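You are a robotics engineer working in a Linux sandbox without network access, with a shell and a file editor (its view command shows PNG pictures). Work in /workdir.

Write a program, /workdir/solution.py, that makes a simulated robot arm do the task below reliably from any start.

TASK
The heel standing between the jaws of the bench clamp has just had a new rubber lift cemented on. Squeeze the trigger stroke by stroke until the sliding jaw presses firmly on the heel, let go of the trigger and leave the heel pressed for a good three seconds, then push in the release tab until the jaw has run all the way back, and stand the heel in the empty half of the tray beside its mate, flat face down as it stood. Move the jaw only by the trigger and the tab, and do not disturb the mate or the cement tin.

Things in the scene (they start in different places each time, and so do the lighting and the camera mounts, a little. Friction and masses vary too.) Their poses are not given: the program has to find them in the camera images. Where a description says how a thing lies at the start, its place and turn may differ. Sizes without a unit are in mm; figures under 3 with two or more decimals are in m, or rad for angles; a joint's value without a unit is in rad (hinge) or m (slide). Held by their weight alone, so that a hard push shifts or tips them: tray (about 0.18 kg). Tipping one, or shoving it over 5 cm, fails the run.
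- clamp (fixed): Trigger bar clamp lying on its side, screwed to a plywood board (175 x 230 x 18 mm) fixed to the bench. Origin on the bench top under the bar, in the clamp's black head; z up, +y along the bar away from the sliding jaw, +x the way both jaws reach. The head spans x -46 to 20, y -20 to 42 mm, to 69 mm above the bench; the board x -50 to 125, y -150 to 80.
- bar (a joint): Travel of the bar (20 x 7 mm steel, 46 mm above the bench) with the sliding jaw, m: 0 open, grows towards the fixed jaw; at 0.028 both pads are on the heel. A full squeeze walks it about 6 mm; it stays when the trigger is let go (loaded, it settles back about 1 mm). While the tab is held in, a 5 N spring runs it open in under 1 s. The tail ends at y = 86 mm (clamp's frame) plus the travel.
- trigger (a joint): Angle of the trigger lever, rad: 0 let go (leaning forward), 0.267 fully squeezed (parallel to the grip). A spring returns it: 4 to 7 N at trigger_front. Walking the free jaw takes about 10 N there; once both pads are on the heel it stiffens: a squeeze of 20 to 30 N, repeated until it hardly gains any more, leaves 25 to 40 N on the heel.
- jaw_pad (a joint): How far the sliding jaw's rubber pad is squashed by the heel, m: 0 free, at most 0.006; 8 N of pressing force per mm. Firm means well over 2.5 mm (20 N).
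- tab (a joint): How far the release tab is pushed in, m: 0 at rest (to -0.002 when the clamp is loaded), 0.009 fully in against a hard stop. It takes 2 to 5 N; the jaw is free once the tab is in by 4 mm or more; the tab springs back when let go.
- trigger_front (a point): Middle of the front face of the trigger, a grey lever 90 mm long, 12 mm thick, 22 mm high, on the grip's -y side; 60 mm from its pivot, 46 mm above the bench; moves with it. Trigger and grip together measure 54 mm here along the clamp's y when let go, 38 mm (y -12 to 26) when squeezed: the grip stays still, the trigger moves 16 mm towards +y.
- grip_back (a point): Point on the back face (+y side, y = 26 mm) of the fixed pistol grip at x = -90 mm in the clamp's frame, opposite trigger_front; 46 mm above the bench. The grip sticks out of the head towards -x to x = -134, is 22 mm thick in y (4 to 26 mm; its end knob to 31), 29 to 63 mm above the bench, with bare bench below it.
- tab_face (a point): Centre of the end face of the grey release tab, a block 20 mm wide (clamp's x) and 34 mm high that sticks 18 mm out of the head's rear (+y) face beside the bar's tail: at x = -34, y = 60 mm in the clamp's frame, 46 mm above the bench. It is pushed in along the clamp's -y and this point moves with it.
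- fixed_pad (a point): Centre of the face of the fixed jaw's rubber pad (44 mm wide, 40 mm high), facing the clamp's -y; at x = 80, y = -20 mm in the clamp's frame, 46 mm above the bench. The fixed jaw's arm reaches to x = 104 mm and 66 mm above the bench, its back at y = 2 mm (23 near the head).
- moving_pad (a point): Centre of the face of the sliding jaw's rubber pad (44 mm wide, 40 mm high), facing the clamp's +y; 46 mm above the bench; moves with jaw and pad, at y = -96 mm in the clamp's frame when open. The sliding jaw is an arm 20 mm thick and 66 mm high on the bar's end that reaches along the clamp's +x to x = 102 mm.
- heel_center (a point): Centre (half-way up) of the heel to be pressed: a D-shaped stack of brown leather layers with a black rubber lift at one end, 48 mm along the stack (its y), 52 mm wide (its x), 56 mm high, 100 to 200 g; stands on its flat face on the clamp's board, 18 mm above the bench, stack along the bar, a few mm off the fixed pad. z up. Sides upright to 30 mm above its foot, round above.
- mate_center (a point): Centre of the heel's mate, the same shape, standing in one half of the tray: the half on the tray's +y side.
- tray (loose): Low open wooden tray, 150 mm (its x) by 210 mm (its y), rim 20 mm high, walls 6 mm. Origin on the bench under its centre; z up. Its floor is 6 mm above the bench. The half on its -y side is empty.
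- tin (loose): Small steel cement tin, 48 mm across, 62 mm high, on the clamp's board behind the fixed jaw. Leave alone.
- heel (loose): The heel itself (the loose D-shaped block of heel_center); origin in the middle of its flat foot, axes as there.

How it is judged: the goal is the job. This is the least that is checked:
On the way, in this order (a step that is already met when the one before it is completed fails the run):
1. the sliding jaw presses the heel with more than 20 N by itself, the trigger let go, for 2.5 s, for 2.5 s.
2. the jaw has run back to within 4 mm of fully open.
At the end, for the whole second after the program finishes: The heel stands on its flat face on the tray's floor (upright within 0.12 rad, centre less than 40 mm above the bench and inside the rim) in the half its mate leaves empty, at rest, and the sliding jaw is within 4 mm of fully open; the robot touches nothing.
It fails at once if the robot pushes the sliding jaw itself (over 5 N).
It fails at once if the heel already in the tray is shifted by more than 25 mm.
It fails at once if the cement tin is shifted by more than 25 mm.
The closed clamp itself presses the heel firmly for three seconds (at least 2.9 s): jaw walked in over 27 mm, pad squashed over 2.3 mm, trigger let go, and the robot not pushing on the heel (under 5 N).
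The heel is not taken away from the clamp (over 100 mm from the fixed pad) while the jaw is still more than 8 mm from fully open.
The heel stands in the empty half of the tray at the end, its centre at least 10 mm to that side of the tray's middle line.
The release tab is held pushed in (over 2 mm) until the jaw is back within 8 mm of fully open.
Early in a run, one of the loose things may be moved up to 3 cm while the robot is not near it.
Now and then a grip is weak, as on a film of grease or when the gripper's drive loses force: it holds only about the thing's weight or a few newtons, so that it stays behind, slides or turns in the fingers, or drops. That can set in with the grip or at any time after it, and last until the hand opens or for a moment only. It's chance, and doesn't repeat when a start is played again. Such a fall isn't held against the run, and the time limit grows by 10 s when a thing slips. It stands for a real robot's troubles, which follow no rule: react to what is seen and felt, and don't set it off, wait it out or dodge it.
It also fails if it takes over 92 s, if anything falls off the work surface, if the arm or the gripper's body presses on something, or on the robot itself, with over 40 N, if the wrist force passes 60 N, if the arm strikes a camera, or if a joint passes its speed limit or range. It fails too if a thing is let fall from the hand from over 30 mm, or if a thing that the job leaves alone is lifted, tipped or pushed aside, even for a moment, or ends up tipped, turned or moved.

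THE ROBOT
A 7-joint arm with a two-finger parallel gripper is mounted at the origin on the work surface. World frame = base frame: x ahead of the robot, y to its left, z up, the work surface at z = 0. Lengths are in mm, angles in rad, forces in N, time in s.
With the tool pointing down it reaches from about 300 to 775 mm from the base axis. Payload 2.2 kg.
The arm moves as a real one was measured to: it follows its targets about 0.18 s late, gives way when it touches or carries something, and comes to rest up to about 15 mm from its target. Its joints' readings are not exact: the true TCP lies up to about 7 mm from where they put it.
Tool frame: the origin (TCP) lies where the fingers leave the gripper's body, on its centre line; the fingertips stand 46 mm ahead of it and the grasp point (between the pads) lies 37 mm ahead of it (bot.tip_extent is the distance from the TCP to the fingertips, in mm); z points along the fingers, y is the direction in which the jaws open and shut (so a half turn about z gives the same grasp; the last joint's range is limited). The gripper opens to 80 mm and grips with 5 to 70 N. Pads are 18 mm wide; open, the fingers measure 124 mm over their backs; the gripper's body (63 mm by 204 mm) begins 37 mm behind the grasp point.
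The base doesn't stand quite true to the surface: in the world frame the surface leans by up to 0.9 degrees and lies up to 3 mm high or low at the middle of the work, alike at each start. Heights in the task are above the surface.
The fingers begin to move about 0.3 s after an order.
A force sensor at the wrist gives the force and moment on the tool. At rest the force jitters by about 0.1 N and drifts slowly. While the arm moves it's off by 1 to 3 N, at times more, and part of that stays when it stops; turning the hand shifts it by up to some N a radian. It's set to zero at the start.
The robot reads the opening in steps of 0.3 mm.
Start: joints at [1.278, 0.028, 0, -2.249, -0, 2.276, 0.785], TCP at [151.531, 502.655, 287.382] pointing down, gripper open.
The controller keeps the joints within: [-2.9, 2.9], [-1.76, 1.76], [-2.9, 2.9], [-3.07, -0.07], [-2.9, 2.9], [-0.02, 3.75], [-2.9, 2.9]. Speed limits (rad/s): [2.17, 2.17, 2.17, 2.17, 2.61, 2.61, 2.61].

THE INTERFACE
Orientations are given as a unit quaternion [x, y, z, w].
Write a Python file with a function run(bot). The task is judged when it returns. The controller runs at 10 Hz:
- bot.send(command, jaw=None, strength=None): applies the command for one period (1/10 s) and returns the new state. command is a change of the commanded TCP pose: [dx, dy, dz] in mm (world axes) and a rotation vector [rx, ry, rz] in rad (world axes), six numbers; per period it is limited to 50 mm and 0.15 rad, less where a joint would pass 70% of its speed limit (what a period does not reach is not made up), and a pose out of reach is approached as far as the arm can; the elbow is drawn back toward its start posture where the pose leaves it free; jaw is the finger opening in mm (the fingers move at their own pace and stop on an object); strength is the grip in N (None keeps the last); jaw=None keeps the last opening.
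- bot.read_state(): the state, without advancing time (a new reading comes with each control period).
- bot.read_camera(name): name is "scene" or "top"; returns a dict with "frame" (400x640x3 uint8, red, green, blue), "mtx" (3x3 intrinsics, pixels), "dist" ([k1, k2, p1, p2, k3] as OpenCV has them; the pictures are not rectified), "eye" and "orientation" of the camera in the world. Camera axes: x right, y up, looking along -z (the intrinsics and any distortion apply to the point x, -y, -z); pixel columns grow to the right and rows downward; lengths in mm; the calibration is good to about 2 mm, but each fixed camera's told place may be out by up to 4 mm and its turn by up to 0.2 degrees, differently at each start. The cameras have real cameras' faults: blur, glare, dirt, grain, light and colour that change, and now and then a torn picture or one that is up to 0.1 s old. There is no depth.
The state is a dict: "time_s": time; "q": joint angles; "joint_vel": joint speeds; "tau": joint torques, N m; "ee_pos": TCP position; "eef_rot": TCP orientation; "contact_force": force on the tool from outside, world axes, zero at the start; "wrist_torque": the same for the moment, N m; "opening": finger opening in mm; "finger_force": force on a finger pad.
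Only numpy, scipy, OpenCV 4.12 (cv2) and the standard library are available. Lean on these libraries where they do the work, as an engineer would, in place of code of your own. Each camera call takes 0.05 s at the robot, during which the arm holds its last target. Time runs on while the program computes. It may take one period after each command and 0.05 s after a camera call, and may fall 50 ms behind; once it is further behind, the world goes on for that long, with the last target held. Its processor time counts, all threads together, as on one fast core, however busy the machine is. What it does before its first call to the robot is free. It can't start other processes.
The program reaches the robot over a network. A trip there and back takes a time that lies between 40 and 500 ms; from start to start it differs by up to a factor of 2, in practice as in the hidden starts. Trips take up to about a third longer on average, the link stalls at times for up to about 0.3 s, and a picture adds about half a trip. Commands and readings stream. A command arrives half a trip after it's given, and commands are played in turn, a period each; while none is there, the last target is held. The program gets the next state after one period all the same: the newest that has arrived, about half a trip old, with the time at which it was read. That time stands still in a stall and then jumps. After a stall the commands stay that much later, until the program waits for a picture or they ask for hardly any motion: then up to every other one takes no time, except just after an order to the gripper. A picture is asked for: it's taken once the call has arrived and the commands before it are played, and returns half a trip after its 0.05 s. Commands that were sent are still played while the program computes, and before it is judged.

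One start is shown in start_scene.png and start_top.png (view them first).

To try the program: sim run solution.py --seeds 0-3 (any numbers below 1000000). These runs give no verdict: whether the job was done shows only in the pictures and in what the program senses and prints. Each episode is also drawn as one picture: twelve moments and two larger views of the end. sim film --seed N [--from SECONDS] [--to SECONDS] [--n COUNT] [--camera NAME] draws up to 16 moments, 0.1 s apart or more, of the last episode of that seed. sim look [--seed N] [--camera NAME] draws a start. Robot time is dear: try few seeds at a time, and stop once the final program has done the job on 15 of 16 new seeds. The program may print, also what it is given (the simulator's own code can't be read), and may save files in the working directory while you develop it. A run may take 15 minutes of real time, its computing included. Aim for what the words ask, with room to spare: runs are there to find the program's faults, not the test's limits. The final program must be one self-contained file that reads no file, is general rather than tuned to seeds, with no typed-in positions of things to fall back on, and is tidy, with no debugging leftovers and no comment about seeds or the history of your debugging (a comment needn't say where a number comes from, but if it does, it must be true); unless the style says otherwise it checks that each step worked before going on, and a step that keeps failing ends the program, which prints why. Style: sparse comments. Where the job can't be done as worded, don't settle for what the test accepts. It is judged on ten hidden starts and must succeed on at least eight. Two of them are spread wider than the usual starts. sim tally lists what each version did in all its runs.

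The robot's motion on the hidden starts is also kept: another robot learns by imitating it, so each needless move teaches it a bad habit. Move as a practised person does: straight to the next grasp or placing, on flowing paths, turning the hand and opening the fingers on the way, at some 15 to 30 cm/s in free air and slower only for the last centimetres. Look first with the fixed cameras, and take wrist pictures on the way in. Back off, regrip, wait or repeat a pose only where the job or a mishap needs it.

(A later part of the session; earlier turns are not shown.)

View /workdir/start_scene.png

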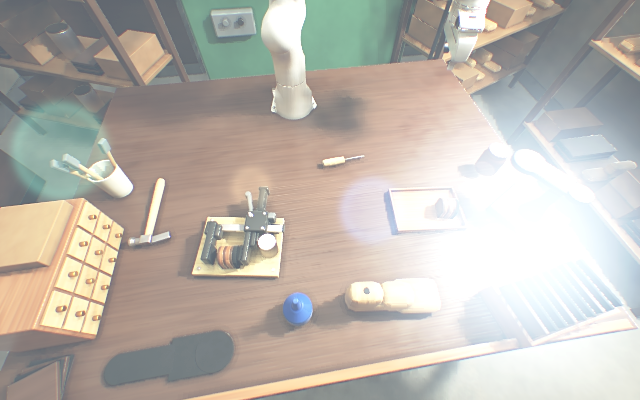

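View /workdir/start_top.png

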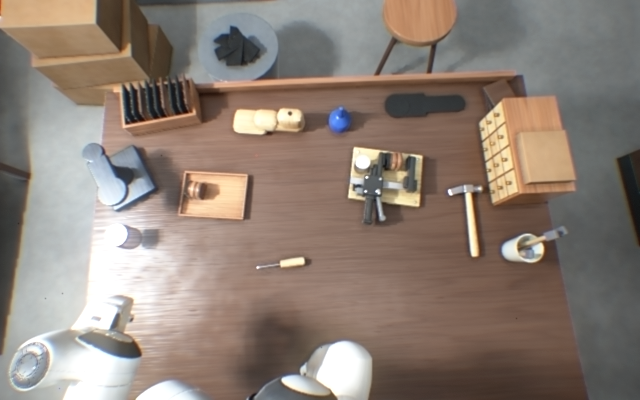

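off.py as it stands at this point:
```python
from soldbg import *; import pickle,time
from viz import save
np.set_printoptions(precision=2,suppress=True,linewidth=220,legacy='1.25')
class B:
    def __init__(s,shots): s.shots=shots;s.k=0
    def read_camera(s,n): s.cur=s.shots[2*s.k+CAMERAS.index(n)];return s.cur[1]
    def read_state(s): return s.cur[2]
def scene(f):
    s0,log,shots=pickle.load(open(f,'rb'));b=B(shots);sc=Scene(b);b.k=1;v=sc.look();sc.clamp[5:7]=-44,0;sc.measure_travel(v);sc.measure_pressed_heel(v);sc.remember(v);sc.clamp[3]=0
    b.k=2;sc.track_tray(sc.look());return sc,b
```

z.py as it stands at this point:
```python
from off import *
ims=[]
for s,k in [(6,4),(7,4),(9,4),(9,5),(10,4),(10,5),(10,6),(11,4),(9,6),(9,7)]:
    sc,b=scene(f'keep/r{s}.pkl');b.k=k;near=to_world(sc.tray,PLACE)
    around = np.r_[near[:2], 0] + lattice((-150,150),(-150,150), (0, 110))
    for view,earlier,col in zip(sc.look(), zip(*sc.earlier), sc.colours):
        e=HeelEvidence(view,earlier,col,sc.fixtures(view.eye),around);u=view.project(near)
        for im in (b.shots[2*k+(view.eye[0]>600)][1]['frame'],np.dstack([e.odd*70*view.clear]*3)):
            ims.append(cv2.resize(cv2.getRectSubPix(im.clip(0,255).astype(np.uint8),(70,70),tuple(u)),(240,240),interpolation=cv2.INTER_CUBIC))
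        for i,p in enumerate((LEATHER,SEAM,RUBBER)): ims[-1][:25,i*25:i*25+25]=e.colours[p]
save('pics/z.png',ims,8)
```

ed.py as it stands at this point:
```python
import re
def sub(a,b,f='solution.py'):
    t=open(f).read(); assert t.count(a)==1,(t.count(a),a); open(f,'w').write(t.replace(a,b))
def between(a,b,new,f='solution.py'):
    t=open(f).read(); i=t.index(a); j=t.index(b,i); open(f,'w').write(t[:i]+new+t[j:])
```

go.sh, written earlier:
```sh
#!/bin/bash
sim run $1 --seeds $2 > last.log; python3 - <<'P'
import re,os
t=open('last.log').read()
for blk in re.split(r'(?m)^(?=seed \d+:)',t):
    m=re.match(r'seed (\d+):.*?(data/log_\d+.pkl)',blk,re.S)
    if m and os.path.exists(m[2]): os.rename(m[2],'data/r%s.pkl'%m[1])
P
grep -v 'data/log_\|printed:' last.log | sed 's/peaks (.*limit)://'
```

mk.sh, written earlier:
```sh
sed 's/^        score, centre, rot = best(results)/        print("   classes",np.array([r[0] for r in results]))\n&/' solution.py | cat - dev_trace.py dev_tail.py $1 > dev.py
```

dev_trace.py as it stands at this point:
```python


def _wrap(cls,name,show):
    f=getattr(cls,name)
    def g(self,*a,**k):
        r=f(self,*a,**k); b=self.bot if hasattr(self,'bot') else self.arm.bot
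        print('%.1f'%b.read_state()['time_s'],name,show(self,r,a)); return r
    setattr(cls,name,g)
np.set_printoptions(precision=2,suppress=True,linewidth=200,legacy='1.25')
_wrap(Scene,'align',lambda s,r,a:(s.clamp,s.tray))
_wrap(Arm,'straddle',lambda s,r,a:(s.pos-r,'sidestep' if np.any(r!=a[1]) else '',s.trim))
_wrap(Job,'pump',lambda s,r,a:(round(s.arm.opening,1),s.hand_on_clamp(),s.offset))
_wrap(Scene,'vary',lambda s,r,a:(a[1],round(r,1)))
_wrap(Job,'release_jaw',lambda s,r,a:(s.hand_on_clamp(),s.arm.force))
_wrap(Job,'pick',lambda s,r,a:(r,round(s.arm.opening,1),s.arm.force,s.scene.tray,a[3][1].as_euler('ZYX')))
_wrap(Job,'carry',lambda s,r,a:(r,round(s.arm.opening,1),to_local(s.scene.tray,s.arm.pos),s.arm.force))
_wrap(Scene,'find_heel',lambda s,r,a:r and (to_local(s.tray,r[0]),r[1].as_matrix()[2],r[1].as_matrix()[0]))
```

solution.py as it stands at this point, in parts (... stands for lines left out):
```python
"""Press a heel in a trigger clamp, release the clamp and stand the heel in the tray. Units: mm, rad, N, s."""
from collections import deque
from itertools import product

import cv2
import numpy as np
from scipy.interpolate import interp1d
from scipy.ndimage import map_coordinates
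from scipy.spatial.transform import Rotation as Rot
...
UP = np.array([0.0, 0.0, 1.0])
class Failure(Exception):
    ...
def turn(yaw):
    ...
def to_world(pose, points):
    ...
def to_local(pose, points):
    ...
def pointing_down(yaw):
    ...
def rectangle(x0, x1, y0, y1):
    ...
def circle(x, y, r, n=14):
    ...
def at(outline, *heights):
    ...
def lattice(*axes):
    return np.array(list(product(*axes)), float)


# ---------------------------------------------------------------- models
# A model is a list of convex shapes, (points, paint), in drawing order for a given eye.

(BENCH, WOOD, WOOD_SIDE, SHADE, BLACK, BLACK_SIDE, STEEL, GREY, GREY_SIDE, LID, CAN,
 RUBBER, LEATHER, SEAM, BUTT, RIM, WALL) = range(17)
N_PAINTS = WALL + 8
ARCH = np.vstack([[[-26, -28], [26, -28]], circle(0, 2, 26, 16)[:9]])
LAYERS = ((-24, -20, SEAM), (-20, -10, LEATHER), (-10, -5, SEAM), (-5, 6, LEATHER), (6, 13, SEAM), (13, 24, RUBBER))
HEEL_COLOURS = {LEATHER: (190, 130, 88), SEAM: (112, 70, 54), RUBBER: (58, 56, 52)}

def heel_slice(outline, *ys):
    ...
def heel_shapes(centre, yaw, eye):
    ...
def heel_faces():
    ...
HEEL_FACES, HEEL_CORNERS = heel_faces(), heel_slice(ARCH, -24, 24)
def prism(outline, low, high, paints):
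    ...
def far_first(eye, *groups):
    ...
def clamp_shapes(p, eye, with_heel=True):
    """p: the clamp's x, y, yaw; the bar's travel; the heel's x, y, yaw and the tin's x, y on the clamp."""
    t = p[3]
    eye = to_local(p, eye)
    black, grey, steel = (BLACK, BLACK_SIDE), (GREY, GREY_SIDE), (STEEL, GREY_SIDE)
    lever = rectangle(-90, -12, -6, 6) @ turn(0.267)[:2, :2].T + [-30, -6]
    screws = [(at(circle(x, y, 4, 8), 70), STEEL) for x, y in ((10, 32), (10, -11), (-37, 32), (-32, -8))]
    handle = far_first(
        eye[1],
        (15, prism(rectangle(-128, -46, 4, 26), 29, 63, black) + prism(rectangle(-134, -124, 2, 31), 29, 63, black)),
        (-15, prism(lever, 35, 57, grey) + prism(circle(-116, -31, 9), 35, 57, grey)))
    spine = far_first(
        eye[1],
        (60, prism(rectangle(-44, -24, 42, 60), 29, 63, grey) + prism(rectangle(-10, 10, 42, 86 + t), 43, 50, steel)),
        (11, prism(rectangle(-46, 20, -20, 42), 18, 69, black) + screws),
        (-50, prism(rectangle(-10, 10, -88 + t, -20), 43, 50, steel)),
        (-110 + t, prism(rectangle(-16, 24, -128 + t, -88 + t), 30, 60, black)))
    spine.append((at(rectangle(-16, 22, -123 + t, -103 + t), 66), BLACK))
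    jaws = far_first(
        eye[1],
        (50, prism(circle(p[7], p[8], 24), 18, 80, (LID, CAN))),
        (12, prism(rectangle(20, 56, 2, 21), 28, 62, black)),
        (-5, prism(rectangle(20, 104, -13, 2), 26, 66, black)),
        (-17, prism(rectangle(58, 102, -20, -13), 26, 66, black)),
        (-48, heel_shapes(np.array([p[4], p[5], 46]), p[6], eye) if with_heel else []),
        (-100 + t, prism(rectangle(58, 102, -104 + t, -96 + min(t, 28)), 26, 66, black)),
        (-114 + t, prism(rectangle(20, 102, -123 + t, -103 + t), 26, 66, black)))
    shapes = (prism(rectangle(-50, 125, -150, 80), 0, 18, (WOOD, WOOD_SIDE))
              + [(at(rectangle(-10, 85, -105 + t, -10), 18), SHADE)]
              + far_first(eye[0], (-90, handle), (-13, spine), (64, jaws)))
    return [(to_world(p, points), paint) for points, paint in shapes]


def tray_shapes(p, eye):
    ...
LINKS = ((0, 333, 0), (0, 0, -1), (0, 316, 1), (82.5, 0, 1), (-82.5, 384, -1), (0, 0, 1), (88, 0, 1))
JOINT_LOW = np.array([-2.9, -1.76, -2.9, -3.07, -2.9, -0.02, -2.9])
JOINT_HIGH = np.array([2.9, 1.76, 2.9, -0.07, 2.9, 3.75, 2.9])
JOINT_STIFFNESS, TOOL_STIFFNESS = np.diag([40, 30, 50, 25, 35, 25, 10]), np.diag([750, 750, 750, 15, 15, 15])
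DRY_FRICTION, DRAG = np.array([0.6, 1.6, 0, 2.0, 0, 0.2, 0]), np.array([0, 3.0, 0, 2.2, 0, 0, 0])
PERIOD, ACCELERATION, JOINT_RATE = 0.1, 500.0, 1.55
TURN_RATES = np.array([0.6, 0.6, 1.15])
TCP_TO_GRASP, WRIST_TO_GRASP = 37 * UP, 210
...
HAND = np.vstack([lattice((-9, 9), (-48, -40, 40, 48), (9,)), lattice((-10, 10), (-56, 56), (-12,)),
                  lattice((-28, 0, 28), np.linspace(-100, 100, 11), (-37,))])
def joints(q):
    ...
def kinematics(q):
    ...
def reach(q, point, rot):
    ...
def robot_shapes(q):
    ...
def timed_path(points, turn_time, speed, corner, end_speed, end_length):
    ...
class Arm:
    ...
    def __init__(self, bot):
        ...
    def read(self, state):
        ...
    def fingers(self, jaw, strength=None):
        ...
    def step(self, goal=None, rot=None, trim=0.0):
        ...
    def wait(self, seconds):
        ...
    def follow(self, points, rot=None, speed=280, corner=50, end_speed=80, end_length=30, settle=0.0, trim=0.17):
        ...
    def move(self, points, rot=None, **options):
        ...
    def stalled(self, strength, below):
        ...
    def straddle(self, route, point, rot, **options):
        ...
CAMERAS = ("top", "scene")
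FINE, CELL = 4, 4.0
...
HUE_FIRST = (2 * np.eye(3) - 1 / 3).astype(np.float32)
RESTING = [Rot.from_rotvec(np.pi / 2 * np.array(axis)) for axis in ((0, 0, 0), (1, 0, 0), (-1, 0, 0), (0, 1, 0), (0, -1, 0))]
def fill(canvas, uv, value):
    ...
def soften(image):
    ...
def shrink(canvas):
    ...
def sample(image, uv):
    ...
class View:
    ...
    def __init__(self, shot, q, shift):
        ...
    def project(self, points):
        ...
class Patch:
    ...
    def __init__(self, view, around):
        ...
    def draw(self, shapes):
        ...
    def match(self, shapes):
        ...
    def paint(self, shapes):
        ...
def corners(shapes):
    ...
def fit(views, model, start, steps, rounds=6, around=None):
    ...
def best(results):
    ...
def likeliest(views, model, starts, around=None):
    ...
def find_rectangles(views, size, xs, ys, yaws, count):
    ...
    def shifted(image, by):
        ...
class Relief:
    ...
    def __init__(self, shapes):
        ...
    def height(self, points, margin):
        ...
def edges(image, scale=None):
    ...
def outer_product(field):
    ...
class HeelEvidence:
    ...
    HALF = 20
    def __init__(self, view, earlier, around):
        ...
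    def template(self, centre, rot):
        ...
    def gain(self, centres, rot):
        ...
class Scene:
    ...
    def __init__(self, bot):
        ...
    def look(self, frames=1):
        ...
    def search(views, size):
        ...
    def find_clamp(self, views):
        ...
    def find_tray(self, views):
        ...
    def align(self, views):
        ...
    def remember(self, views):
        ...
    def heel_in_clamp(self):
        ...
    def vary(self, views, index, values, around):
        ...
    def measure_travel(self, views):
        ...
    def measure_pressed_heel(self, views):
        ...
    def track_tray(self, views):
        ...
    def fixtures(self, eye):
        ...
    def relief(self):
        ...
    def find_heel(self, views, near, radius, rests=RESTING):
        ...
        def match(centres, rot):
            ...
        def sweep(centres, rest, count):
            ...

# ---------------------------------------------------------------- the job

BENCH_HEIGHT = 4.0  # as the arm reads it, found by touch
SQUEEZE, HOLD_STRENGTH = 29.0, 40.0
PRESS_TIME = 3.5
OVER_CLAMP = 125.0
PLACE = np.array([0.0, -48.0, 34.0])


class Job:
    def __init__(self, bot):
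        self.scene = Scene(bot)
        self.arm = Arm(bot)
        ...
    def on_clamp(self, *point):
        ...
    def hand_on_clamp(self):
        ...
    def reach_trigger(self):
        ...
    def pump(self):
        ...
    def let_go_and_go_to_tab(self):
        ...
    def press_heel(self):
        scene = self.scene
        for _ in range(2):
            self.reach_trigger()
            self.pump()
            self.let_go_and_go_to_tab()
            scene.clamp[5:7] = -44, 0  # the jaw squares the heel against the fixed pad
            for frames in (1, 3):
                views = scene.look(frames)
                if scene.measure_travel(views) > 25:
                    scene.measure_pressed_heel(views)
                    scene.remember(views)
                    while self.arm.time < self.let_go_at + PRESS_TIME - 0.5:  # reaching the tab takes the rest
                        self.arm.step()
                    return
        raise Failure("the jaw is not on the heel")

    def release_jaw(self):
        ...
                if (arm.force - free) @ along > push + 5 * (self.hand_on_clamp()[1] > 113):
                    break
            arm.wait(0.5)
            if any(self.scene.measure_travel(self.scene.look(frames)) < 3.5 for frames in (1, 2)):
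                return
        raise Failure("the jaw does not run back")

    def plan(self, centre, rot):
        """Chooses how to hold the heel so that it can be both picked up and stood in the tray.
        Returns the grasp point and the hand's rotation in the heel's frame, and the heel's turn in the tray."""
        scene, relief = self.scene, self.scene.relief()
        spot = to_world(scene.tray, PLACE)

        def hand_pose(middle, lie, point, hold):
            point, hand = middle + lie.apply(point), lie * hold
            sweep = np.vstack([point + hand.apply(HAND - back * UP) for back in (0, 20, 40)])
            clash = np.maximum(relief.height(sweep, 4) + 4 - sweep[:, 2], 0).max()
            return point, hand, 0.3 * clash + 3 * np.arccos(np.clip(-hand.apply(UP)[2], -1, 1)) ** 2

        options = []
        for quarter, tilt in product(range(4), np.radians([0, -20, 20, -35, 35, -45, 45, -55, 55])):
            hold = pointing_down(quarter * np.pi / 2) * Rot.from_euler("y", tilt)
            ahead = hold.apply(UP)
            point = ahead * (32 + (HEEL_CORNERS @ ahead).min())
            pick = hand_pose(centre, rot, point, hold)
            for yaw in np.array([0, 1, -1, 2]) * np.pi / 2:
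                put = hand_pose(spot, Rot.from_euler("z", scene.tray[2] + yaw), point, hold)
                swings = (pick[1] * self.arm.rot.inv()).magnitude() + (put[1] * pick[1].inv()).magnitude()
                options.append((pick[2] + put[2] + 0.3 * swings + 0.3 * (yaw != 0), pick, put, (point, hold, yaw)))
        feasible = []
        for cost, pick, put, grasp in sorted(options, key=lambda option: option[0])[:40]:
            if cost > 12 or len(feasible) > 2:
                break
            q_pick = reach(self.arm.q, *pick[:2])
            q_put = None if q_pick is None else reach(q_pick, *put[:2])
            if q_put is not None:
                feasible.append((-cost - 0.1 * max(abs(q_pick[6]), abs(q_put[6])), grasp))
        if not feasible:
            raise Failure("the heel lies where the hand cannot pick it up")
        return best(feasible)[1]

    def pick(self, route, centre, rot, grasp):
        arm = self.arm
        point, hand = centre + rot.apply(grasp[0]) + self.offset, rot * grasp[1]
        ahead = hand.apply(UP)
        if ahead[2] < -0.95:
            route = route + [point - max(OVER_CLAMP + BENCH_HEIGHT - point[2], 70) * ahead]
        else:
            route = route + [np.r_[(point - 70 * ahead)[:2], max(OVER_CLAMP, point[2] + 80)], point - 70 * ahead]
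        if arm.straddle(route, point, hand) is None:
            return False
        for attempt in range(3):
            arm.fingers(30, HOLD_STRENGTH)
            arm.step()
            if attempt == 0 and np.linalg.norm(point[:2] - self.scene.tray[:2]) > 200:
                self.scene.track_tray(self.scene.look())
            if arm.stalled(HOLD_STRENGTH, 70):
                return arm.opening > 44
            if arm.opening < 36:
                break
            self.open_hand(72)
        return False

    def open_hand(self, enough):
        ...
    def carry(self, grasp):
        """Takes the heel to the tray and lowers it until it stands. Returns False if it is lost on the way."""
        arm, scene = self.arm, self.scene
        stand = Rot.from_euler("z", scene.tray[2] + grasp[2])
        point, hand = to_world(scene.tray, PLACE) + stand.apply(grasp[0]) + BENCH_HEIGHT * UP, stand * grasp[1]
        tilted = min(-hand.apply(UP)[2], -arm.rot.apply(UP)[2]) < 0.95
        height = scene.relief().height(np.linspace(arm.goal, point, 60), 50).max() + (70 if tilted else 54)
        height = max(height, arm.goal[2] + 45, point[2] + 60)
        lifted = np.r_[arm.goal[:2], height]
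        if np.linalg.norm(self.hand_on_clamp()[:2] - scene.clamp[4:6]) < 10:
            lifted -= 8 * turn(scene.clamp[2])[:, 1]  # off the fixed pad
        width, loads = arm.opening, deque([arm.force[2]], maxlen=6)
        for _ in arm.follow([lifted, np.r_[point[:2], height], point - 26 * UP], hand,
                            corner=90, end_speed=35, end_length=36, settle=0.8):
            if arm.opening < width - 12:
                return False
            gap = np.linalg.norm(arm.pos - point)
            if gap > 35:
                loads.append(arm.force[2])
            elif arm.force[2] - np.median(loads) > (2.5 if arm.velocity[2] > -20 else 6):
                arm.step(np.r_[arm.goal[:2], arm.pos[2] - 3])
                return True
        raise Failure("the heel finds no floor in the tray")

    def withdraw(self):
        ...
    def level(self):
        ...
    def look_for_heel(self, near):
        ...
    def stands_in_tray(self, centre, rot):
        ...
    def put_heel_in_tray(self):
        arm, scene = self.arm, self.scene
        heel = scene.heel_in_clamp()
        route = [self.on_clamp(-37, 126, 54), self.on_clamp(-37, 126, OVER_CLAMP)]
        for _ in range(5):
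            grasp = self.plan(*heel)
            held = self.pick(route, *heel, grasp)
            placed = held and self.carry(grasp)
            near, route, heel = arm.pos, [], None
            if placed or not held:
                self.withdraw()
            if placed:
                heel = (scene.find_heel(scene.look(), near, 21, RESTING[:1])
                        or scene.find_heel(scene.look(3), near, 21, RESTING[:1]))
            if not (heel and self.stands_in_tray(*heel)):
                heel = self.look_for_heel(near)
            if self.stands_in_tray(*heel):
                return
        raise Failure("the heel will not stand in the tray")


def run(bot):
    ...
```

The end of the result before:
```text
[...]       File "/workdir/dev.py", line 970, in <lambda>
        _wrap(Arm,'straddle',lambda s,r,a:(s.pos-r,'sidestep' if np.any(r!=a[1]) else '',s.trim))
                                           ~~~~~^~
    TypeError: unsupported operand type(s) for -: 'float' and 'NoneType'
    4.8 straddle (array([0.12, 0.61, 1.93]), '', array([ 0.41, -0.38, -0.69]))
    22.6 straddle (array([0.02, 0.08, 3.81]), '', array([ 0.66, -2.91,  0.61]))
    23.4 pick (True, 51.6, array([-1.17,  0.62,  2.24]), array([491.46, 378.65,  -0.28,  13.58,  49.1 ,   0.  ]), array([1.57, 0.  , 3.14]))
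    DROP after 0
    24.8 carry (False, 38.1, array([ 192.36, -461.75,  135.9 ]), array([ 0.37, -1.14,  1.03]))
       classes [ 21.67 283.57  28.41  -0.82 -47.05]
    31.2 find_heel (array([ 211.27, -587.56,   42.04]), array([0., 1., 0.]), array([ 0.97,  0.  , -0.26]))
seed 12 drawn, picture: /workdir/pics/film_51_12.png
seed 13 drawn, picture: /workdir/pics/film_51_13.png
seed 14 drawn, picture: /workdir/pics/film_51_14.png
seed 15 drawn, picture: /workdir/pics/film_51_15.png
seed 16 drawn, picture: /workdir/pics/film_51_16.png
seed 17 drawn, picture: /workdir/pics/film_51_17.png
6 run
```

```bash
cd /workdir; cp data/r1[2-7].pkl keep/; grep 'seed\|vary\|pump' last.log | head -40; wc -l solution.py; cat > z.py <<'E'
from off import *
ims=[]
for s in (13,15,16,12):
    s0,log,shots=pickle.load(open(f'keep/r{s}.pkl','rb'));b=B(shots);sc=Scene(b);b.k=1;V=sc.look();sc.clamp[5]=-44
    ar=to_world(sc.clamp,lattice((-15, 105), (-135, -70), (40, 66)))
    for v in V:
        print(s,Patch(v,ar).near.sum(),np.array([fit([v],clamp_shapes,np.r_[sc.clamp[:3],t,sc.clamp[4:]],np.zeros(9),0,ar)[0] for t in range(0,36,4)]))
        ims.append(cv2.resize(cv2.getRectSubPix((v.image*(.6+.4*v.clear[...,None])).astype(np.uint8),(140,140),tuple(v.project(ar.mean(0)))),(420,420),interpolation=cv2.INTER_CUBIC))
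save('pics/z.png',ims,4)
E
python3 z.py
```

View /workdir/pics/z.png

View /workdir/pics/film_51_17.png

```text
seed 12: ran (43.93 s, 4.32 s of it while the program computed)
    13.5 pump (45.3, array([-83.23,   3.35,  41.01]), array([-0.55, -4.44,  4.  ]))
    16.3 vary (3, 27.8)
    16.4 vary (4, 77.0)
    19.2 vary (3, -1.9)
seed 13: ran (25.46 s, 0.63 s of it while the program computed)
    12.1 pump (45.3, array([-84.  ,   3.35,  41.65]), array([ 0.03, -4.34,  4.  ]))
    14.9 vary (3, 23.7)
    15.6 vary (3, 23.7)
    20.0 pump (45.9, array([-86.43,   3.05,  42.4 ]), array([ 0.03, -4.46,  4.  ]))
    23.4 vary (3, 23.5)
    24.1 vary (3, 23.7)
seed 14: ran (51.13 s, 9.83 s of it while the program computed)
    14.2 pump (44.7, array([-87.88,   3.65,  44.33]), array([ 1.64, -6.73,  4.  ]))
    17.2 vary (3, 26.5)
    17.2 vary (4, 79.8)
    19.8 vary (3, -2.3)
seed 15: ran (26.64 s, 0.77 s of it while the program computed)
    13.8 pump (45.9, array([-85.21,   3.05,  42.23]), array([-0.29, -5.38,  4.  ]))
    16.7 vary (3, 23.8)
    17.4 vary (3, 23.8)
    21.7 pump (46.2, array([-88.42,   2.9 ,  41.86]), array([-0.29, -5.49,  4.  ]))
    24.5 vary (3, 23.9)
    25.3 vary (3, 19.9)
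seed 16: ran (26.97 s, 0.68 s of it while the program computed)
    14.3 pump (45.9, array([-87.83,   3.05,  44.71]), array([ 0.48, -4.44,  4.  ]))
    17.1 vary (3, 23.8)
    17.8 vary (3, 23.9)
    22.1 pump (46.2, array([-88.3 ,   2.9 ,  41.69]), array([ 0.5 , -4.61,  4.  ]))
    25.0 vary (3, 23.8)
    25.7 vary (3, 23.9)
seed 17: stopped at 37.87 s: the program stopped with an error, or used up its computing time (37.87 s, 4.62 s of it while the program computed)
    13.9 pump (45.3, array([-87.45,   3.35,  42.9 ]), array([-0.31, -3.66,  4.  ]))
    17.1 vary (3, 31.9)
    17.1 vary (4, 78.0)
    19.7 vary (3, 0.2)
seed 12 drawn, picture: /workdir/pics/film_51_12.png
seed 13 drawn, picture: /workdir/pics/film_51_13.png
seed 14 drawn, picture: /workdir/pics/film_51_14.png
seed 15 drawn, picture: /workdir/pics/film_51_15.png
958 solution.py
13 1357.0015 [0.43 0.45 0.47 0.5  0.54 0.56 0.56 0.56 0.53]
13 2062.0024 [0.65 0.64 0.63 0.63 0.64 0.64 0.64 0.63 0.58]
15 1398.0015 [0.52 0.55 0.6  0.64 0.66 0.67 0.68 0.67 0.64]
15 2110.0022 [0.66 0.68 0.71 0.74 0.75 0.76 0.76 0.73 0.68]
16 1447.0015 [0.54 0.58 0.63 0.66 0.67 0.68 0.69 0.69 0.66]
16 2048.0024 [0.62 0.65 0.68 0.71 0.73 0.75 0.75 0.74 0.7 ]
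12 1348.0013 [0.48 0.48 0.51 0.55 0.59 0.63 0.65 0.67 0.67]
12 1921.002 [0.68 0.68 0.68 0.68 0.7  0.72 0.74 0.76 0.74]
```

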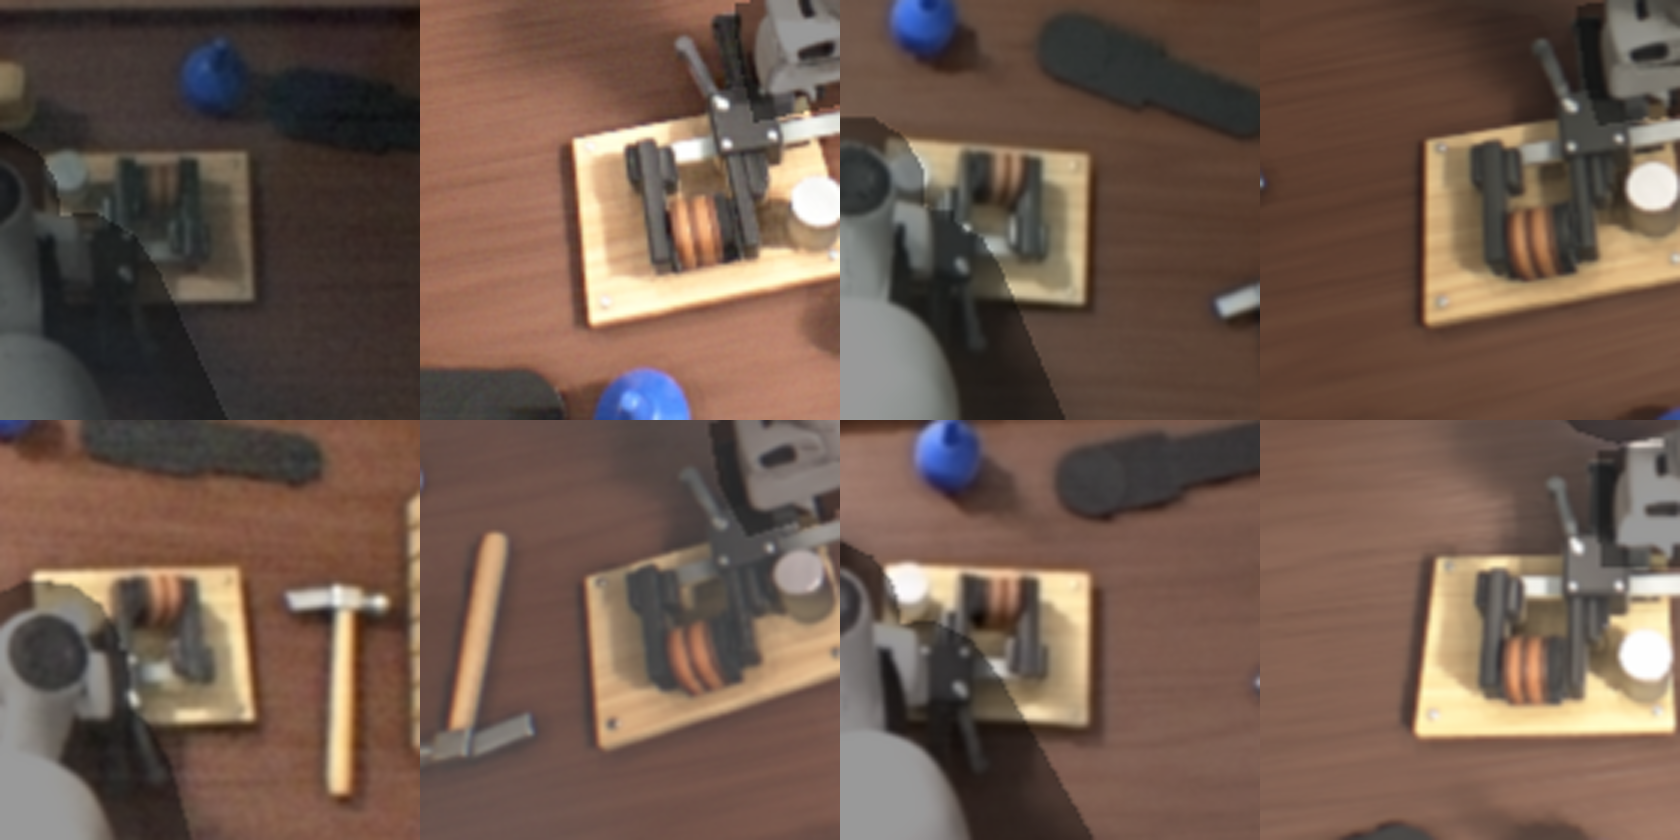

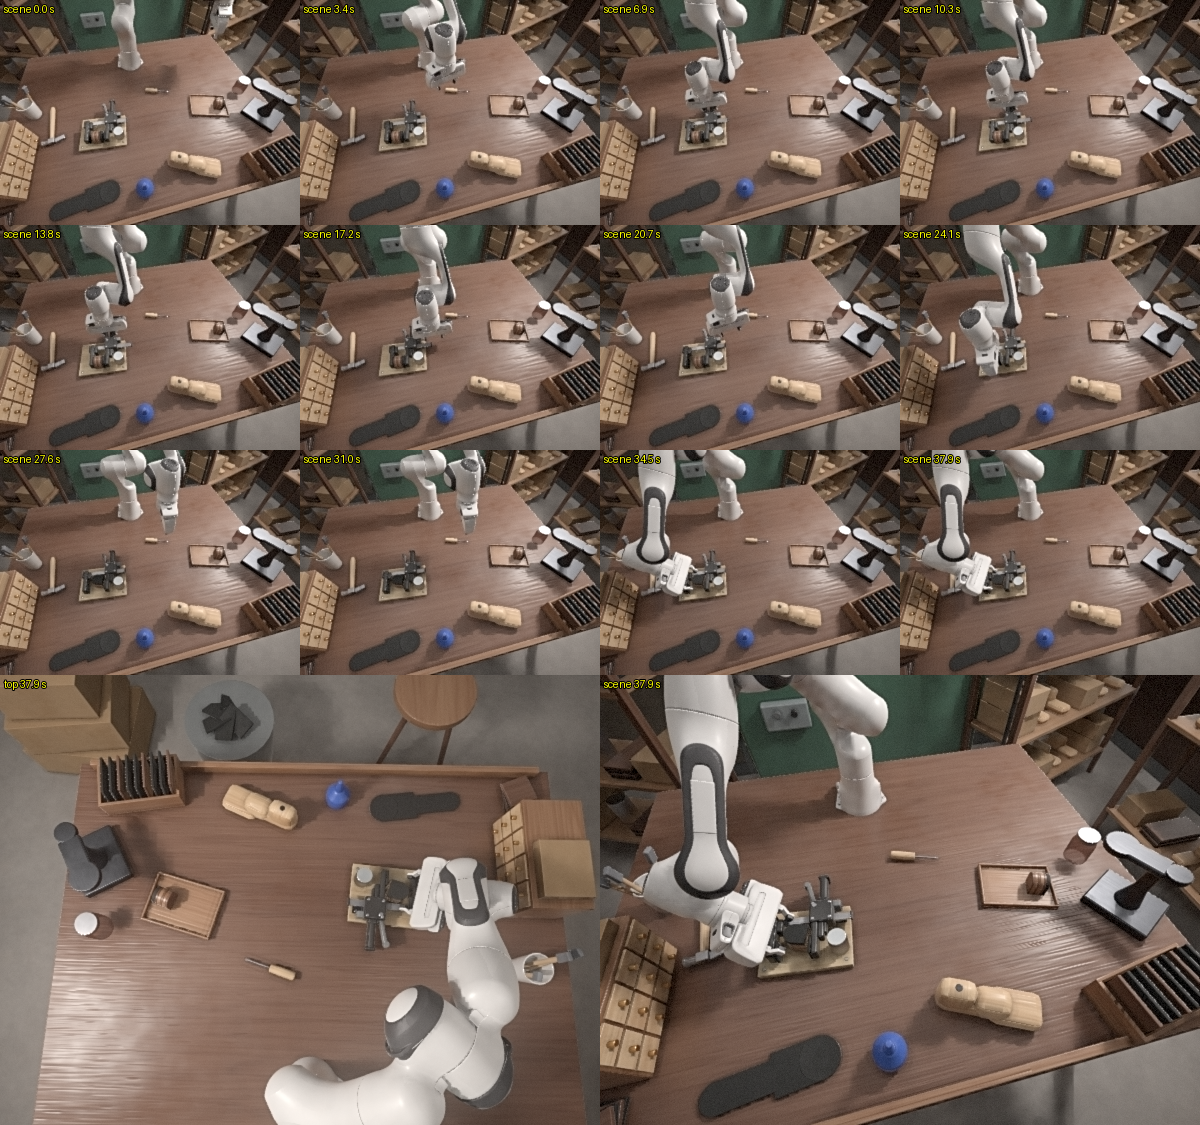

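```bash
cd /workdir; python3 - <<'E'
from ed import *
sub('WOOD_SIDE, SHADE, BLACK,','WOOD_SIDE, GAP_SHADE, JAW_SHADE, BLACK,');sub('range(17)','range(18)')
sub('''[(at(rectangle(-10, 85, -105 + t, -10), 18), SHADE)]''','''[(at(rectangle(-10, 85, -105 + t, -10), 18), GAP_SHADE),
                 (at(rectangle(-20, 95, -148 + t, -105 + t), 18), JAW_SHADE)]''')
sub('measure_travel(views) > 25','measure_travel(views) > 20')
between('    def plan(self','    def pick(self','''    def plan(self, centre, rot):
        """Chooses a grasp by which the heel can be picked up and stood in the tray. Where there is no room
        to right a fallen heel, it is first laid in the tray as it lies."""
        scene, relief = self.scene, self.scene.relief()
        tray_rot = Rot.from_euler("z", scene.tray[2])
        quarters = [Rot.from_euler("z", k * np.pi / 2) for k in range(4)]
        lies = [(0.3 * (k > 0), lie) for k, lie in enumerate(quarters)]
        lies += [(6, q * rest) for q, rest in product(quarters, RESTING[1:]) if (q * rest).apply(UP)[1] < -0.5]
        low, high = sorted((scene.clamp[1], scene.tray[1]))

        def judge(point, hand):
            matrix = hand.as_matrix()
            sweep = np.vstack([HAND - back * UP for back in (0, 20, 40)]) @ matrix.T + point
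            clash = max((relief.height(sweep, 4) + 4 - sweep[:, 2]).max(), 0)
            wrist = point[1] - WRIST_TO_GRASP * matrix[1, 2]
            among_tools = max(low - 100 - wrist, wrist - high - 100, 0)
            return 0.6 * clash + 3 * np.arccos(min(-matrix[2, 2], 1)) ** 2 + 0.03 * among_tools

        options = []
        for square, tilt in product(Rot.create_group("O"), np.radians([0, -20, 20, -35, 35, 45])):
            hold = square * Rot.from_euler("y", tilt)
            ahead = hold.apply(UP)
            if rot.apply(ahead)[2] > -0.55:
                continue
            for shallow in (0, 7):
                point = ahead * (32 - shallow + (HEEL_CORNERS @ ahead).min())
                pick = centre + rot.apply(point), rot * hold
                base = judge(*pick) + 0.15 * shallow + 0.3 * (pick[1] * self.arm.rot.inv()).magnitude()
                for extra, lie in lies:
                    if lie.apply(ahead)[2] < -0.55:
                        spot = PLACE + lie.apply(point) - lie.apply(HEEL_CORNERS)[:, 2].min() * UP
                        put = to_world(scene.tray, spot), tray_rot * lie * hold
                        cost = base + extra + judge(*put) + 0.3 * (put[1] * pick[1].inv()).magnitude()
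                        options.append((cost, put, Grasp(*pick, spot, lie * hold)))
        feasible = []
        for cost, put, grasp in sorted(options, key=lambda option: option[0])[:60]:
            if cost > 16 or len(feasible) > 1:
                break
            q_pick = reach(self.arm.q, grasp.point, grasp.hand)
            q_put = None if q_pick is None else reach(q_pick, *put)
            if q_put is not None:
                feasible.append((-cost - 0.1 * max(abs(q_pick[6]), abs(q_put[6])), grasp))
        if not feasible:
            raise Failure("the heel lies where the hand cannot pick it up")
        return best(feasible)[1]

''')
sub('PLACE = np.array([0.0, -48.0, 34.0])','PLACE = np.array([0.0, -48.0, 6.0])  # on the floor of the empty half, in the tray\'s frame\nGrasp = namedtuple("Grasp", "point hand point_in_tray hand_in_tray")')
sub('import deque','import deque, namedtuple')
sub('def pick(self, route, centre, rot, grasp):','def pick(self, route, grasp):')
sub('centre + rot.apply(grasp[0]) + self.offset, rot * grasp[1]','grasp.point + self.offset, grasp.hand')
between('        stand = Rot.from_euler','        tilted =','''        point = to_world(scene.tray, grasp.point_in_tray) + BENCH_HEIGHT * UP
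        hand = Rot.from_euler("z", scene.tray[2]) * grasp.hand_in_tray
''')
sub('self.pick(route, *heel, grasp)','self.pick(route, grasp)')
sub("a[3][1].as_euler('ZYX')","a[1].hand.apply(UP),a[1].hand_in_tray.apply(UP),a[1].point_in_tray",'dev_trace.py')
sub("lambda s,r,a:(s.pos-r,","lambda s,r,a:'BLOCKED' if r is None else (s.pos-r,",'dev_trace.py')
E
sh mk.sh drop_tail.py; grep -E '^\s*(def|class) ' solution.py | sort | uniq -d; cat > t5.py <<'E'
from off import *
for s in range(18):
    s0,log,shots=pickle.load(open(f'keep/r{s}.pkl','rb'));b=B(shots);sc=Scene(b);o=[sc.clamp[4]];sc.clamp[5]=-44
    for k in (1,2):
        if k==2 and s in (13,15,16): break
        b.k=k;V=sc.look();o+=[sc.measure_travel(v) for v in ([V[0]],[V[1]],V)]
        if k==1: sc.measure_pressed_heel(V);o+=[sc.clamp[4]]
    j=Job.__new__(Job);j.scene=sc;j.arm=Arm(b);sc.clamp[3]=0;t=time.time();g=j.plan(*sc.heel_in_clamp())
    print(s,np.array(o),to_local(sc.clamp,g.point),g.hand_in_tray.as_euler('ZYX'),round(time.time()-t,2))
E
OMP_NUM_THREADS=1 python3 t5.py
```

```text
    def __init__(self, bot):
0 [86.01 32.1  28.13 30.71 86.   -0.65 -0.3  -0.33] [ 86. -44.  42.] [1.57 0.   3.14] 0.07
1 [77.52 35.16 30.93 32.13 77.19  3.89 -0.29  0.02] [ 77.19 -44.    42.  ] [1.57 0.   3.14] 0.08
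2 [83.79 32.88 30.26 31.92 81.34 -0.16 -2.66 -0.96] [ 81.34 -44.    42.  ] [1.57 0.   3.14] 0.05
3 [76.34 31.97 31.88 31.93 74.26  0.15 -0.09  0.04] [ 74.26 -44.    42.  ] [1.57 0.   3.14] 0.04
4 [84.54 33.67 33.31 33.5  81.87  0.02  1.13  0.29] [ 81.87 -44.    42.  ] [1.57 0.   3.14] 0.06
5 [77.67 31.93 29.5  31.53 74.11 -0.7   2.6   0.28] [ 74.11 -44.    42.  ] [1.57 0.   3.14] 0.07
6 [88.91 32.18 32.09 32.13 86.79  0.13 -0.08  0.02] [ 86.79 -44.    42.  ] [1.57 0.   3.14] 0.08
7 [81.59 32.24 32.7  32.33 78.77  0.68  0.61  0.64] [ 78.77 -44.    42.  ] [1.57 0.   3.14] 0.08
8 [85.91 32.25 32.14 32.19 83.38  0.04  0.14  0.1 ] [ 83.38 -44.    42.  ] [1.57 0.   3.14] 0.08
9 [81.05 29.15 31.89 31.73 82.86  0.06 -0.08 -0.02] [ 82.86 -44.    42.  ] [1.57 0.   3.14] 0.08
10 [83.05 32.92 32.31 32.71 81.36  0.84 -0.24  0.15] [ 81.36 -44.    42.  ] [1.57 0.   3.14] 0.07
11 [81.87 32.09 29.89 30.11 75.76  0.28  0.06  0.2 ] [ 75.76 -44.    42.  ] [1.57 0.   3.14] 0.07
12 [77.23 31.89 31.13 31.67 76.99 -0.94 -0.19 -0.71] [ 76.99 -44.    42.  ] [1.57 0.   3.14] 0.07
13 [72.68 25.57 27.26 26.68 72.82] [ 72.82 -44.    42.  ] [1.57 0.   3.14] 0.07
14 [78.66 30.49 27.48 27.79 79.8  -0.2  -1.18 -0.7 ] [ 79.8 -44.   42. ] [1.57 0.   3.14] 0.07
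15 [80.46 27.22 24.01 24.1  79.73] [ 79.73 -44.    42.  ] [1.57 0.   3.14] 0.07
16 [82.65 28.03 24.02 27.3  82.19] [ 82.19 -44.    42.  ] [1.57 0.   3.14] 0.06
17 [83.28 33.71 31.9  32.23 77.79  1.   -1.3  -0.12] [ 77.79 -44.    42.  ] [1.57 0.   3.14] 0.05
```

```bash
cd /workdir; sed -i 's/measure_travel(views) > 20/measure_travel(views) > 17/' solution.py; sed -i 's/%18/%13/' drop_tail.py; sh mk.sh drop_tail.py; ./go.sh dev.py 15-22 | grep -v 'vary\|align\|pump\|release'
```

```text
seed 15: ran (40.79 s, 4.42 s of it while the program computed)
   {'wrist_N': 11.27, 'joint_speed': 0.5}
    4.6 straddle (array([0.32, 0.64, 1.47]), '', array([ 1.19,  0.44, -0.69]))
    22.3 straddle (array([-0.24, -0.07,  3.46]), '', array([ 1.25, -2.56,  0.44]))
    23.1 pick (True, 51.6, array([-2.19,  0.73,  2.79]), array([483.78, 378.39,   0.23,  -4.66,  50.3 ,   0.  ]), array([ 0.,  0., -1.]), array([ 0.,  0., -1.]), array([  0., -48.,  30.]))
    DROP after 3
    24.8 carry (False, 37.2, array([  21.98, -357.14,  134.72]), array([ 0.52,  0.24, -1.04]))
       classes [  39.83  -68.75   -9.29  -78.32 -113.22]
    30.7 find_heel (array([  14.  , -487.33,   98.36]), array([0.  , 0.28, 0.96]), array([ 0.72,  0.67, -0.19]))
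    33.5 straddle (array([-0.72,  0.34,  1.79]), '', array([1.95, 0.85, 0.18]))
    34.3 pick (True, 54.6, array([ 1.25, -1.9 ,  0.85]), array([483.82, 378.21,   0.23,  -3.17,  50.6 ,   0.  ]), array([ 0.19,  0.2 , -0.96]), array([ 0.,  0., -1.]), array([  0., -48.,  30.]))
    37.5 carry (True, 54.6, array([ -1.5 , -45.92,  40.18]), array([-3.16, -0.13,  5.28]))
       classes [230.94]
    39.5 find_heel (array([  2.3 , -31.61,  34.06]), array([ 0., -0.,  1.]), array([ 0.96, -0.27, -0.  ]))
    done: the heel was pressed and stands in the tray
seed 16: ran (40.87 s, 4.53 s of it while the program computed)
   {'wrist_N': 15.44, 'joint_speed': 0.47}
    5.0 straddle (array([0.55, 0.83, 1.  ]), '', array([ 1.01, -0.17, -0.91]))
    22.7 straddle (array([ 0.1 , -0.55,  2.72]), '', array([ 0.87, -3.52,  0.15]))
    23.5 pick (True, 51.6, array([-0.08,  0.65,  1.79]), array([547.95, 309.3 ,   0.29,  -1.84,  48.75,   0.  ]), array([ 0.,  0., -1.]), array([ 0.,  0., -1.]), array([  0., -48.,  30.]))
    DROP after 2
    25.1 carry (False, 36.6, array([ -64.08, -382.08,  134.51]), array([0.53, 0.64, 0.1 ]))
       classes [396.25 -40.24 -28.29 321.52 304.88]
    31.0 find_heel (array([  18.59, -351.99,   28.05]), array([-0., -0.,  1.]), array([ 0.45, -0.89, -0.  ]))
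    33.6 straddle (array([-0.91,  1.46,  2.69]), '', array([ 1.66, -2.23,  0.05]))
    34.4 pick (True, 51.9, array([1.71, 1.7 , 0.02]), array([548.24, 309.31,   0.29,   3.21,  47.98,   0.  ]), array([ 0., -0., -1.]), array([ 0.,  0., -1.]), array([  0., -48.,  30.]))
    37.2 carry (True, 51.9, array([  0.38, -50.01,  30.84]), array([-1.42, -0.35,  4.36]))
       classes [260.26]
    39.5 find_heel (array([  0.2, -48.5,  34. ]), array([0., 0., 1.]), array([ 0.92, -0.39,  0.  ]))
    done: the heel was pressed and stands in the tray
seed 17: ran (54.44 s, 7.56 s of it while the program computed)
   {'wrist_N': 18.73, 'joint_speed': 0.51}
    4.8 straddle (array([0.13, 0.56, 1.92]), '', array([ 0.42, -0.39, -0.68]))
    22.6 straddle (array([0.03, 0.1 , 3.78]), '', array([ 0.67, -2.91,  0.52]))
    23.5 pick (True, 51.6, array([-0.96,  0.42,  2.11]), array([491.44, 378.66,  -0.28,  13.61,  49.04,   0.  ]), array([ 0.,  0., -1.]), array([ 0.,  0., -1.]), array([  0., -48.,  30.]))
    DROP after 0
    24.2 carry (False, 31.8, array([ 248.32, -579.64,   96.89]), array([ 0.49, -1.06, -1.  ]))
       classes [489.24 134.89  98.34 392.84 414.54]
    30.3 find_heel (array([ 246.04, -572.02,   46.  ]), array([-0.,  0.,  1.]), array([1.  , 0.07, 0.  ]))
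    35.8 straddle BLOCKED
    35.8 pick (False, 30.0, array([-0.12,  0.38, -0.73]), array([491.38, 378.35,  -0.28,  15.48,  47.58,   0.  ]), array([ 0.,  0., -1.]), array([ 0.,  0., -1.]), array([  0., -48.,  30.]))
       classes [494.46 132.35 100.67 398.08 419.17]
    43.4 find_heel (array([ 246.04, -572.1 ,   46.  ]), array([-0.,  0.,  1.]), array([1.  , 0.06, 0.  ]))
    45.9 straddle (array([ 0.04, -1.46,  2.81]), '', array([ 1.77, -0.76, -0.32]))
    46.8 pick (True, 51.6, array([-0.13,  0.22,  0.7 ]), array([491.47, 378.32,  -0.28,  16.86,  45.36,   0.  ]), array([ 0.,  0., -1.]), array([ 0.,  0., -1.]), array([  0., -48.,  30.]))
    51.1 carry (True, 51.6, array([  1.33, -47.15,  25.81]), array([-1.87, -0.62,  5.84]))
       classes [94.78]
    53.1 find_heel (array([ -4.24, -46.88,  34.01]), array([-0., -0.,  1.]), array([0.98, 0.19, 0.  ]))
    done: the heel was pressed and stands in the tray
seed 18: ran (45.62 s, 3.96 s of it while the program computed)
   {'wrist_N': 13.23, 'joint_speed': 0.55}
    4.9 straddle (array([ 0.95,  1.12, -0.28]), '', array([ 1.87,  1.16, -0.79]))
    23.6 straddle (array([-0.46, -1.24,  2.14]), '', array([ 1.35, -2.73, -0.52]))
    24.4 pick (True, 51.6, array([-0.99,  0.58,  1.31]), array([519.56, 256.16,  -0.29,   5.06,  55.95,   0.  ]), array([ 0.,  0., -1.]), array([ 0.,  0., -1.]), array([  0., -48.,  30.]))
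    DROP after 11
    26.9 carry (False, 36.6, array([ 10.32, -65.85, 122.86]), array([-0.18,  0.83,  0.54]))
       classes [275.17  16.32  98.67 327.55 277.94]
    32.5 find_heel (array([ -73.11, -151.25,   26.  ]), array([-1.,  0.,  0.]), array([0.  , 0.07, 1.  ]))
    35.5 straddle (array([ 1.34, -2.39,  0.94]), '', array([-1.51,  3.91,  2.56]))
    36.4 pick (True, 47.7, array([ 0.5 ,  0.19, -0.18]), array([518.1 , 256.86,  -0.29,   8.15,  58.02,   0.  ]), array([-0.71,  0.05, -0.71]), array([ 0.  ,  0.71, -0.71]), array([  0.  , -44.76,  30.76]))
    40.9 carry (True, 47.7, array([  2.01, -43.03,  28.06]), array([-1.29, -1.04,  6.9 ]))
       classes [68.12]
    44.3 find_heel (array([  1.88, -39.9 ,  34.  ]), array([0., 0., 1.]), array([ 0.39, -0.92,  0.  ]))
    done: the heel was pressed and stands in the tray
seed 19: ran (54.29 s, 7.4 s of it while the program computed)
   {'wrist_N': 20.06, 'joint_speed': 0.53}
    4.2 straddle (array([-0.05,  0.53,  1.06]), '', array([ 1.23,  0.83, -0.46]))
    23.4 straddle (array([-0.49,  0.23,  1.22]), '', array([ 0.93, -2.55, -1.17]))
    24.2 pick (True, 51.6, array([-1.97,  0.63,  3.23]), array([402.16, 332.23,   0.07,  -3.39,  54.5 ,   0.  ]), array([ 0.,  0., -1.]), array([ 0.,  0., -1.]), array([  0., -48.,  30.]))
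    DROP after 10
    24.9 carry (False, 31.2, array([ 171.25, -484.08,   97.98]), array([ 0.35, -0.48,  0.36]))
       classes [479.81  55.08  18.58 323.03 394.32]
    30.8 find_heel (array([ 170.58, -475.39,   46.  ]), array([-0., -0.,  1.]), array([0.87, 0.5 , 0.  ]))
    36.4 straddle BLOCKED
    36.4 pick (False, 30.0, array([ 0.4 ,  0.36, -1.35]), array([402.39, 332.14,   0.08,  -3.22,  55.85,   0.  ]), array([-0., -0., -1.]), array([ 0.,  0., -1.]), array([  0., -48.,  30.]))
       classes [471.42  57.05  24.87 331.15 377.12]
    43.8 find_heel (array([ 172.47, -475.84,   46.  ]), array([-0., -0.,  1.]), array([0.87, 0.5 , 0.  ]))
    46.3 straddle (array([ 0.42, -1.35,  2.04]), '', array([ 1.83,  0.05, -0.22]))
    47.1 pick (True, 51.6, array([-0.61, -0.02,  0.21]), array([402.31, 332.36,   0.08,  -3.26,  55.25,   0.  ]), array([-0., -0., -1.]), array([ 0.,  0., -1.]), array([  0., -48.,  30.]))
    50.8 carry (True, 51.6, array([  0.84, -47.52,  27.84]), array([-2.38, -0.93,  4.96]))
       classes [114.17]
    53.0 find_heel (array([ -5.51, -43.91,  34.  ]), array([0., 0., 1.]), array([ 0.98, -0.19,  0.  ]))
    done: the heel was pressed and stands in the tray
seed 20: ran (45.77 s, 4.34 s of it while the program computed)
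   {'wrist_N': 11.88, 'joint_speed': 0.51}
    4.8 straddle (array([0.19, 0.81, 0.73]), '', array([ 0.91, -0.22, -0.89]))
    22.5 straddle (array([-0.08,  0.04,  2.52]), '', array([ 0.4 , -3.28, -0.04]))
    23.3 pick (True, 51.6, array([-1.33,  1.17,  2.96]), array([460.3 , 269.25,   0.18,  12.76,  47.61,   0.  ]), array([ 0.,  0., -1.]), array([ 0.,  0., -1.]), array([  0., -48.,  30.]))
    DROP after 8
    25.5 carry (False, 36.6, array([  -0.4 , -238.39,  134.66]), array([-0.2 , -0.93,  1.68]))
       classes [211.58 -69.42  56.11 230.69 223.61]
    31.0 find_heel (array([-131.97, -270.59,   26.  ]), array([-1., -0., -0.]), array([-0.  ,  0.5 ,  0.87]))
    34.5 straddle (array([2.09, 1.28, 0.8 ]), '', array([-1.97, -2.98,  1.25]))
    37.4 pick (True, 48.0, array([-0.38, -3.45,  0.67]), array([460.46, 268.9 ,   0.18,  12.61,  47.65,   0.  ]), array([-0.71,  0.41, -0.57]), array([-0.  , -0.57, -0.82]), array([ -0.  , -50.73,  30.1 ]))
    41.5 carry (True, 48.0, array([  1.08, -53.51,  32.86]), array([-4.03, -0.34,  4.59]))
       classes [157.15]
    44.5 find_heel (array([  1.55, -53.14,  34.  ]), array([0., 0., 1.]), array([0.14, 0.99, 0.  ]))
    done: the heel was pressed and stands in the tray
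seed 21: ran (41.15 s, 4.45 s of it while the program computed)
   {'wrist_N': 15.73, 'joint_speed': 0.54}
    4.1 straddle (array([0.08, 0.24, 0.63]), '', array([ 1.12,  0.8 , -0.62]))
    23.2 straddle (array([-0.25,  0.43,  1.  ]), '', array([ 1.12, -2.09, -1.26]))
    24.0 pick (True, 51.6, array([-1.56,  0.35,  2.83]), array([653.64, 284.19,   0.12, -14.25,  49.17,   0.  ]), array([ 0.,  0., -1.]), array([ 0.,  0., -1.]), array([  0., -48.,  30.]))
    DROP after 0
    25.4 carry (False, 37.2, array([ -69.81, -232.02,  135.85]), array([ 0.62, -1.22,  0.2 ]))
       classes [446.09  47.45  50.88 357.57 387.36]
    31.6 find_heel (array([-103.74, -344.5 ,   46.  ]), array([-0., -0.,  1.]), array([0.92, 0.38, 0.  ]))
    33.7 straddle (array([-1.26, -0.52,  2.76]), '', array([ 0.78, -0.03,  0.48]))
    34.5 pick (True, 52.2, array([ 0.19,  0.25, -0.39]), array([653.57, 284.32,   0.12, -14.01,  48.82,   0.  ]), array([-0.,  0., -1.]), array([ 0.,  0., -1.]), array([  0., -48.,  30.]))
    37.8 carry (True, 52.2, array([  0.97, -47.94,  29.15]), array([-3.13, -0.49,  6.02]))
       classes [224.5]
    39.8 find_heel (array([ -1.52, -42.66,  34.  ]), array([-0., -0.,  1.]), array([ 0.99, -0.13,  0.  ]))
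    done: the heel was pressed and stands in the tray
seed 22: ran (53.59 s, 8.08 s of it while the program computed)
   {'wrist_N': 15.29, 'joint_speed': 0.53}
    5.1 straddle (array([1.16, 0.03, 3.37]), '', array([ 1.27,  0.34, -1.02]))
    22.9 straddle (array([ 0.1 , -1.13,  3.49]), '', array([ 1.11, -3.61,  0.06]))
    23.7 pick (True, 51.6, array([-1.18,  0.42,  2.04]), array([562.48, 382.21,   0.17,  -0.86,  49.68,   0.  ]), array([ 0.,  0., -1.]), array([ 0.,  0., -1.]), array([  0., -48.,  30.]))
    DROP after 5
    25.6 carry (False, 38.1, array([ -25.24, -377.  ,  134.79]), array([ 0.19, -0.47,  0.01]))
       classes [428.16  20.41 154.45 414.14 450.48]
    31.6 find_heel (array([ -76.32, -404.48,   26.  ]), array([ 1., -0., -0.]), array([-0.  , -0.19,  0.98]))
    34.8 straddle (array([-0.86,  0.5 ,  4.05]), '', array([ 1.36, -0.83,  1.26]))
    35.6 pick (True, 48.3, array([ 0.61, -0.06,  0.28]), array([562.08, 382.03,   0.18,  -0.65,  48.59,   0.  ]), array([ 0.,  0., -1.]), array([-0., -0., -1.]), array([  0., -48.,  26.]))
    36.4 carry (False, 32.1, array([ -72.43, -403.87,   78.03]), array([ 0.24, -1.46,  0.38]))
       classes [340.89 -35.31  86.93 336.81 360.27]
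    42.7 find_heel (array([ -76.  , -406.91,   26.  ]), array([ 1., -0.,  0.]), array([-0.  , -0.19,  0.98]))
    45.2 straddle (array([-1.11,  0.28,  3.17]), '', array([1.4 , 0.73, 0.35]))
    46.0 pick (True, 47.7, array([ 0.76, -0.08,  0.87]), array([562.  , 382.24,   0.18,  -0.53,  48.12,   0.  ]), array([ 0., -0., -1.]), array([-0., -0., -1.]), array([  0., -48.,  26.]))
    49.1 carry (True, 47.7, array([  0.88, -48.99,  24.77]), array([-0.85, -1.19,  2.88]))
       classes [7.46]
    51.2 find_heel None
       classes [10.63]
    52.3 find_heel (array([ -3.71, -44.15,  34.02]), array([-0.,  0.,  1.]), array([-0.07, -1.  ,  0.  ]))
    done: the heel was pressed and stands in the tray
seed 15 drawn, picture: /workdir/pics/film_59_15.png
seed 16 drawn, picture: /workdir/pics/film_59_16.png
seed 17 drawn, picture: /workdir/pics/film_59_17.png
seed 18 drawn, picture: /workdir/pics/film_59_18.png
seed 19 drawn, picture: /workdir/pics/film_59_19.png
seed 20 drawn, picture: /workdir/pics/film_59_20.png
seed 21 drawn, picture: /workdir/pics/film_59_21.png
seed 22 drawn, picture: /workdir/pics/film_59_22.png
8 run
```

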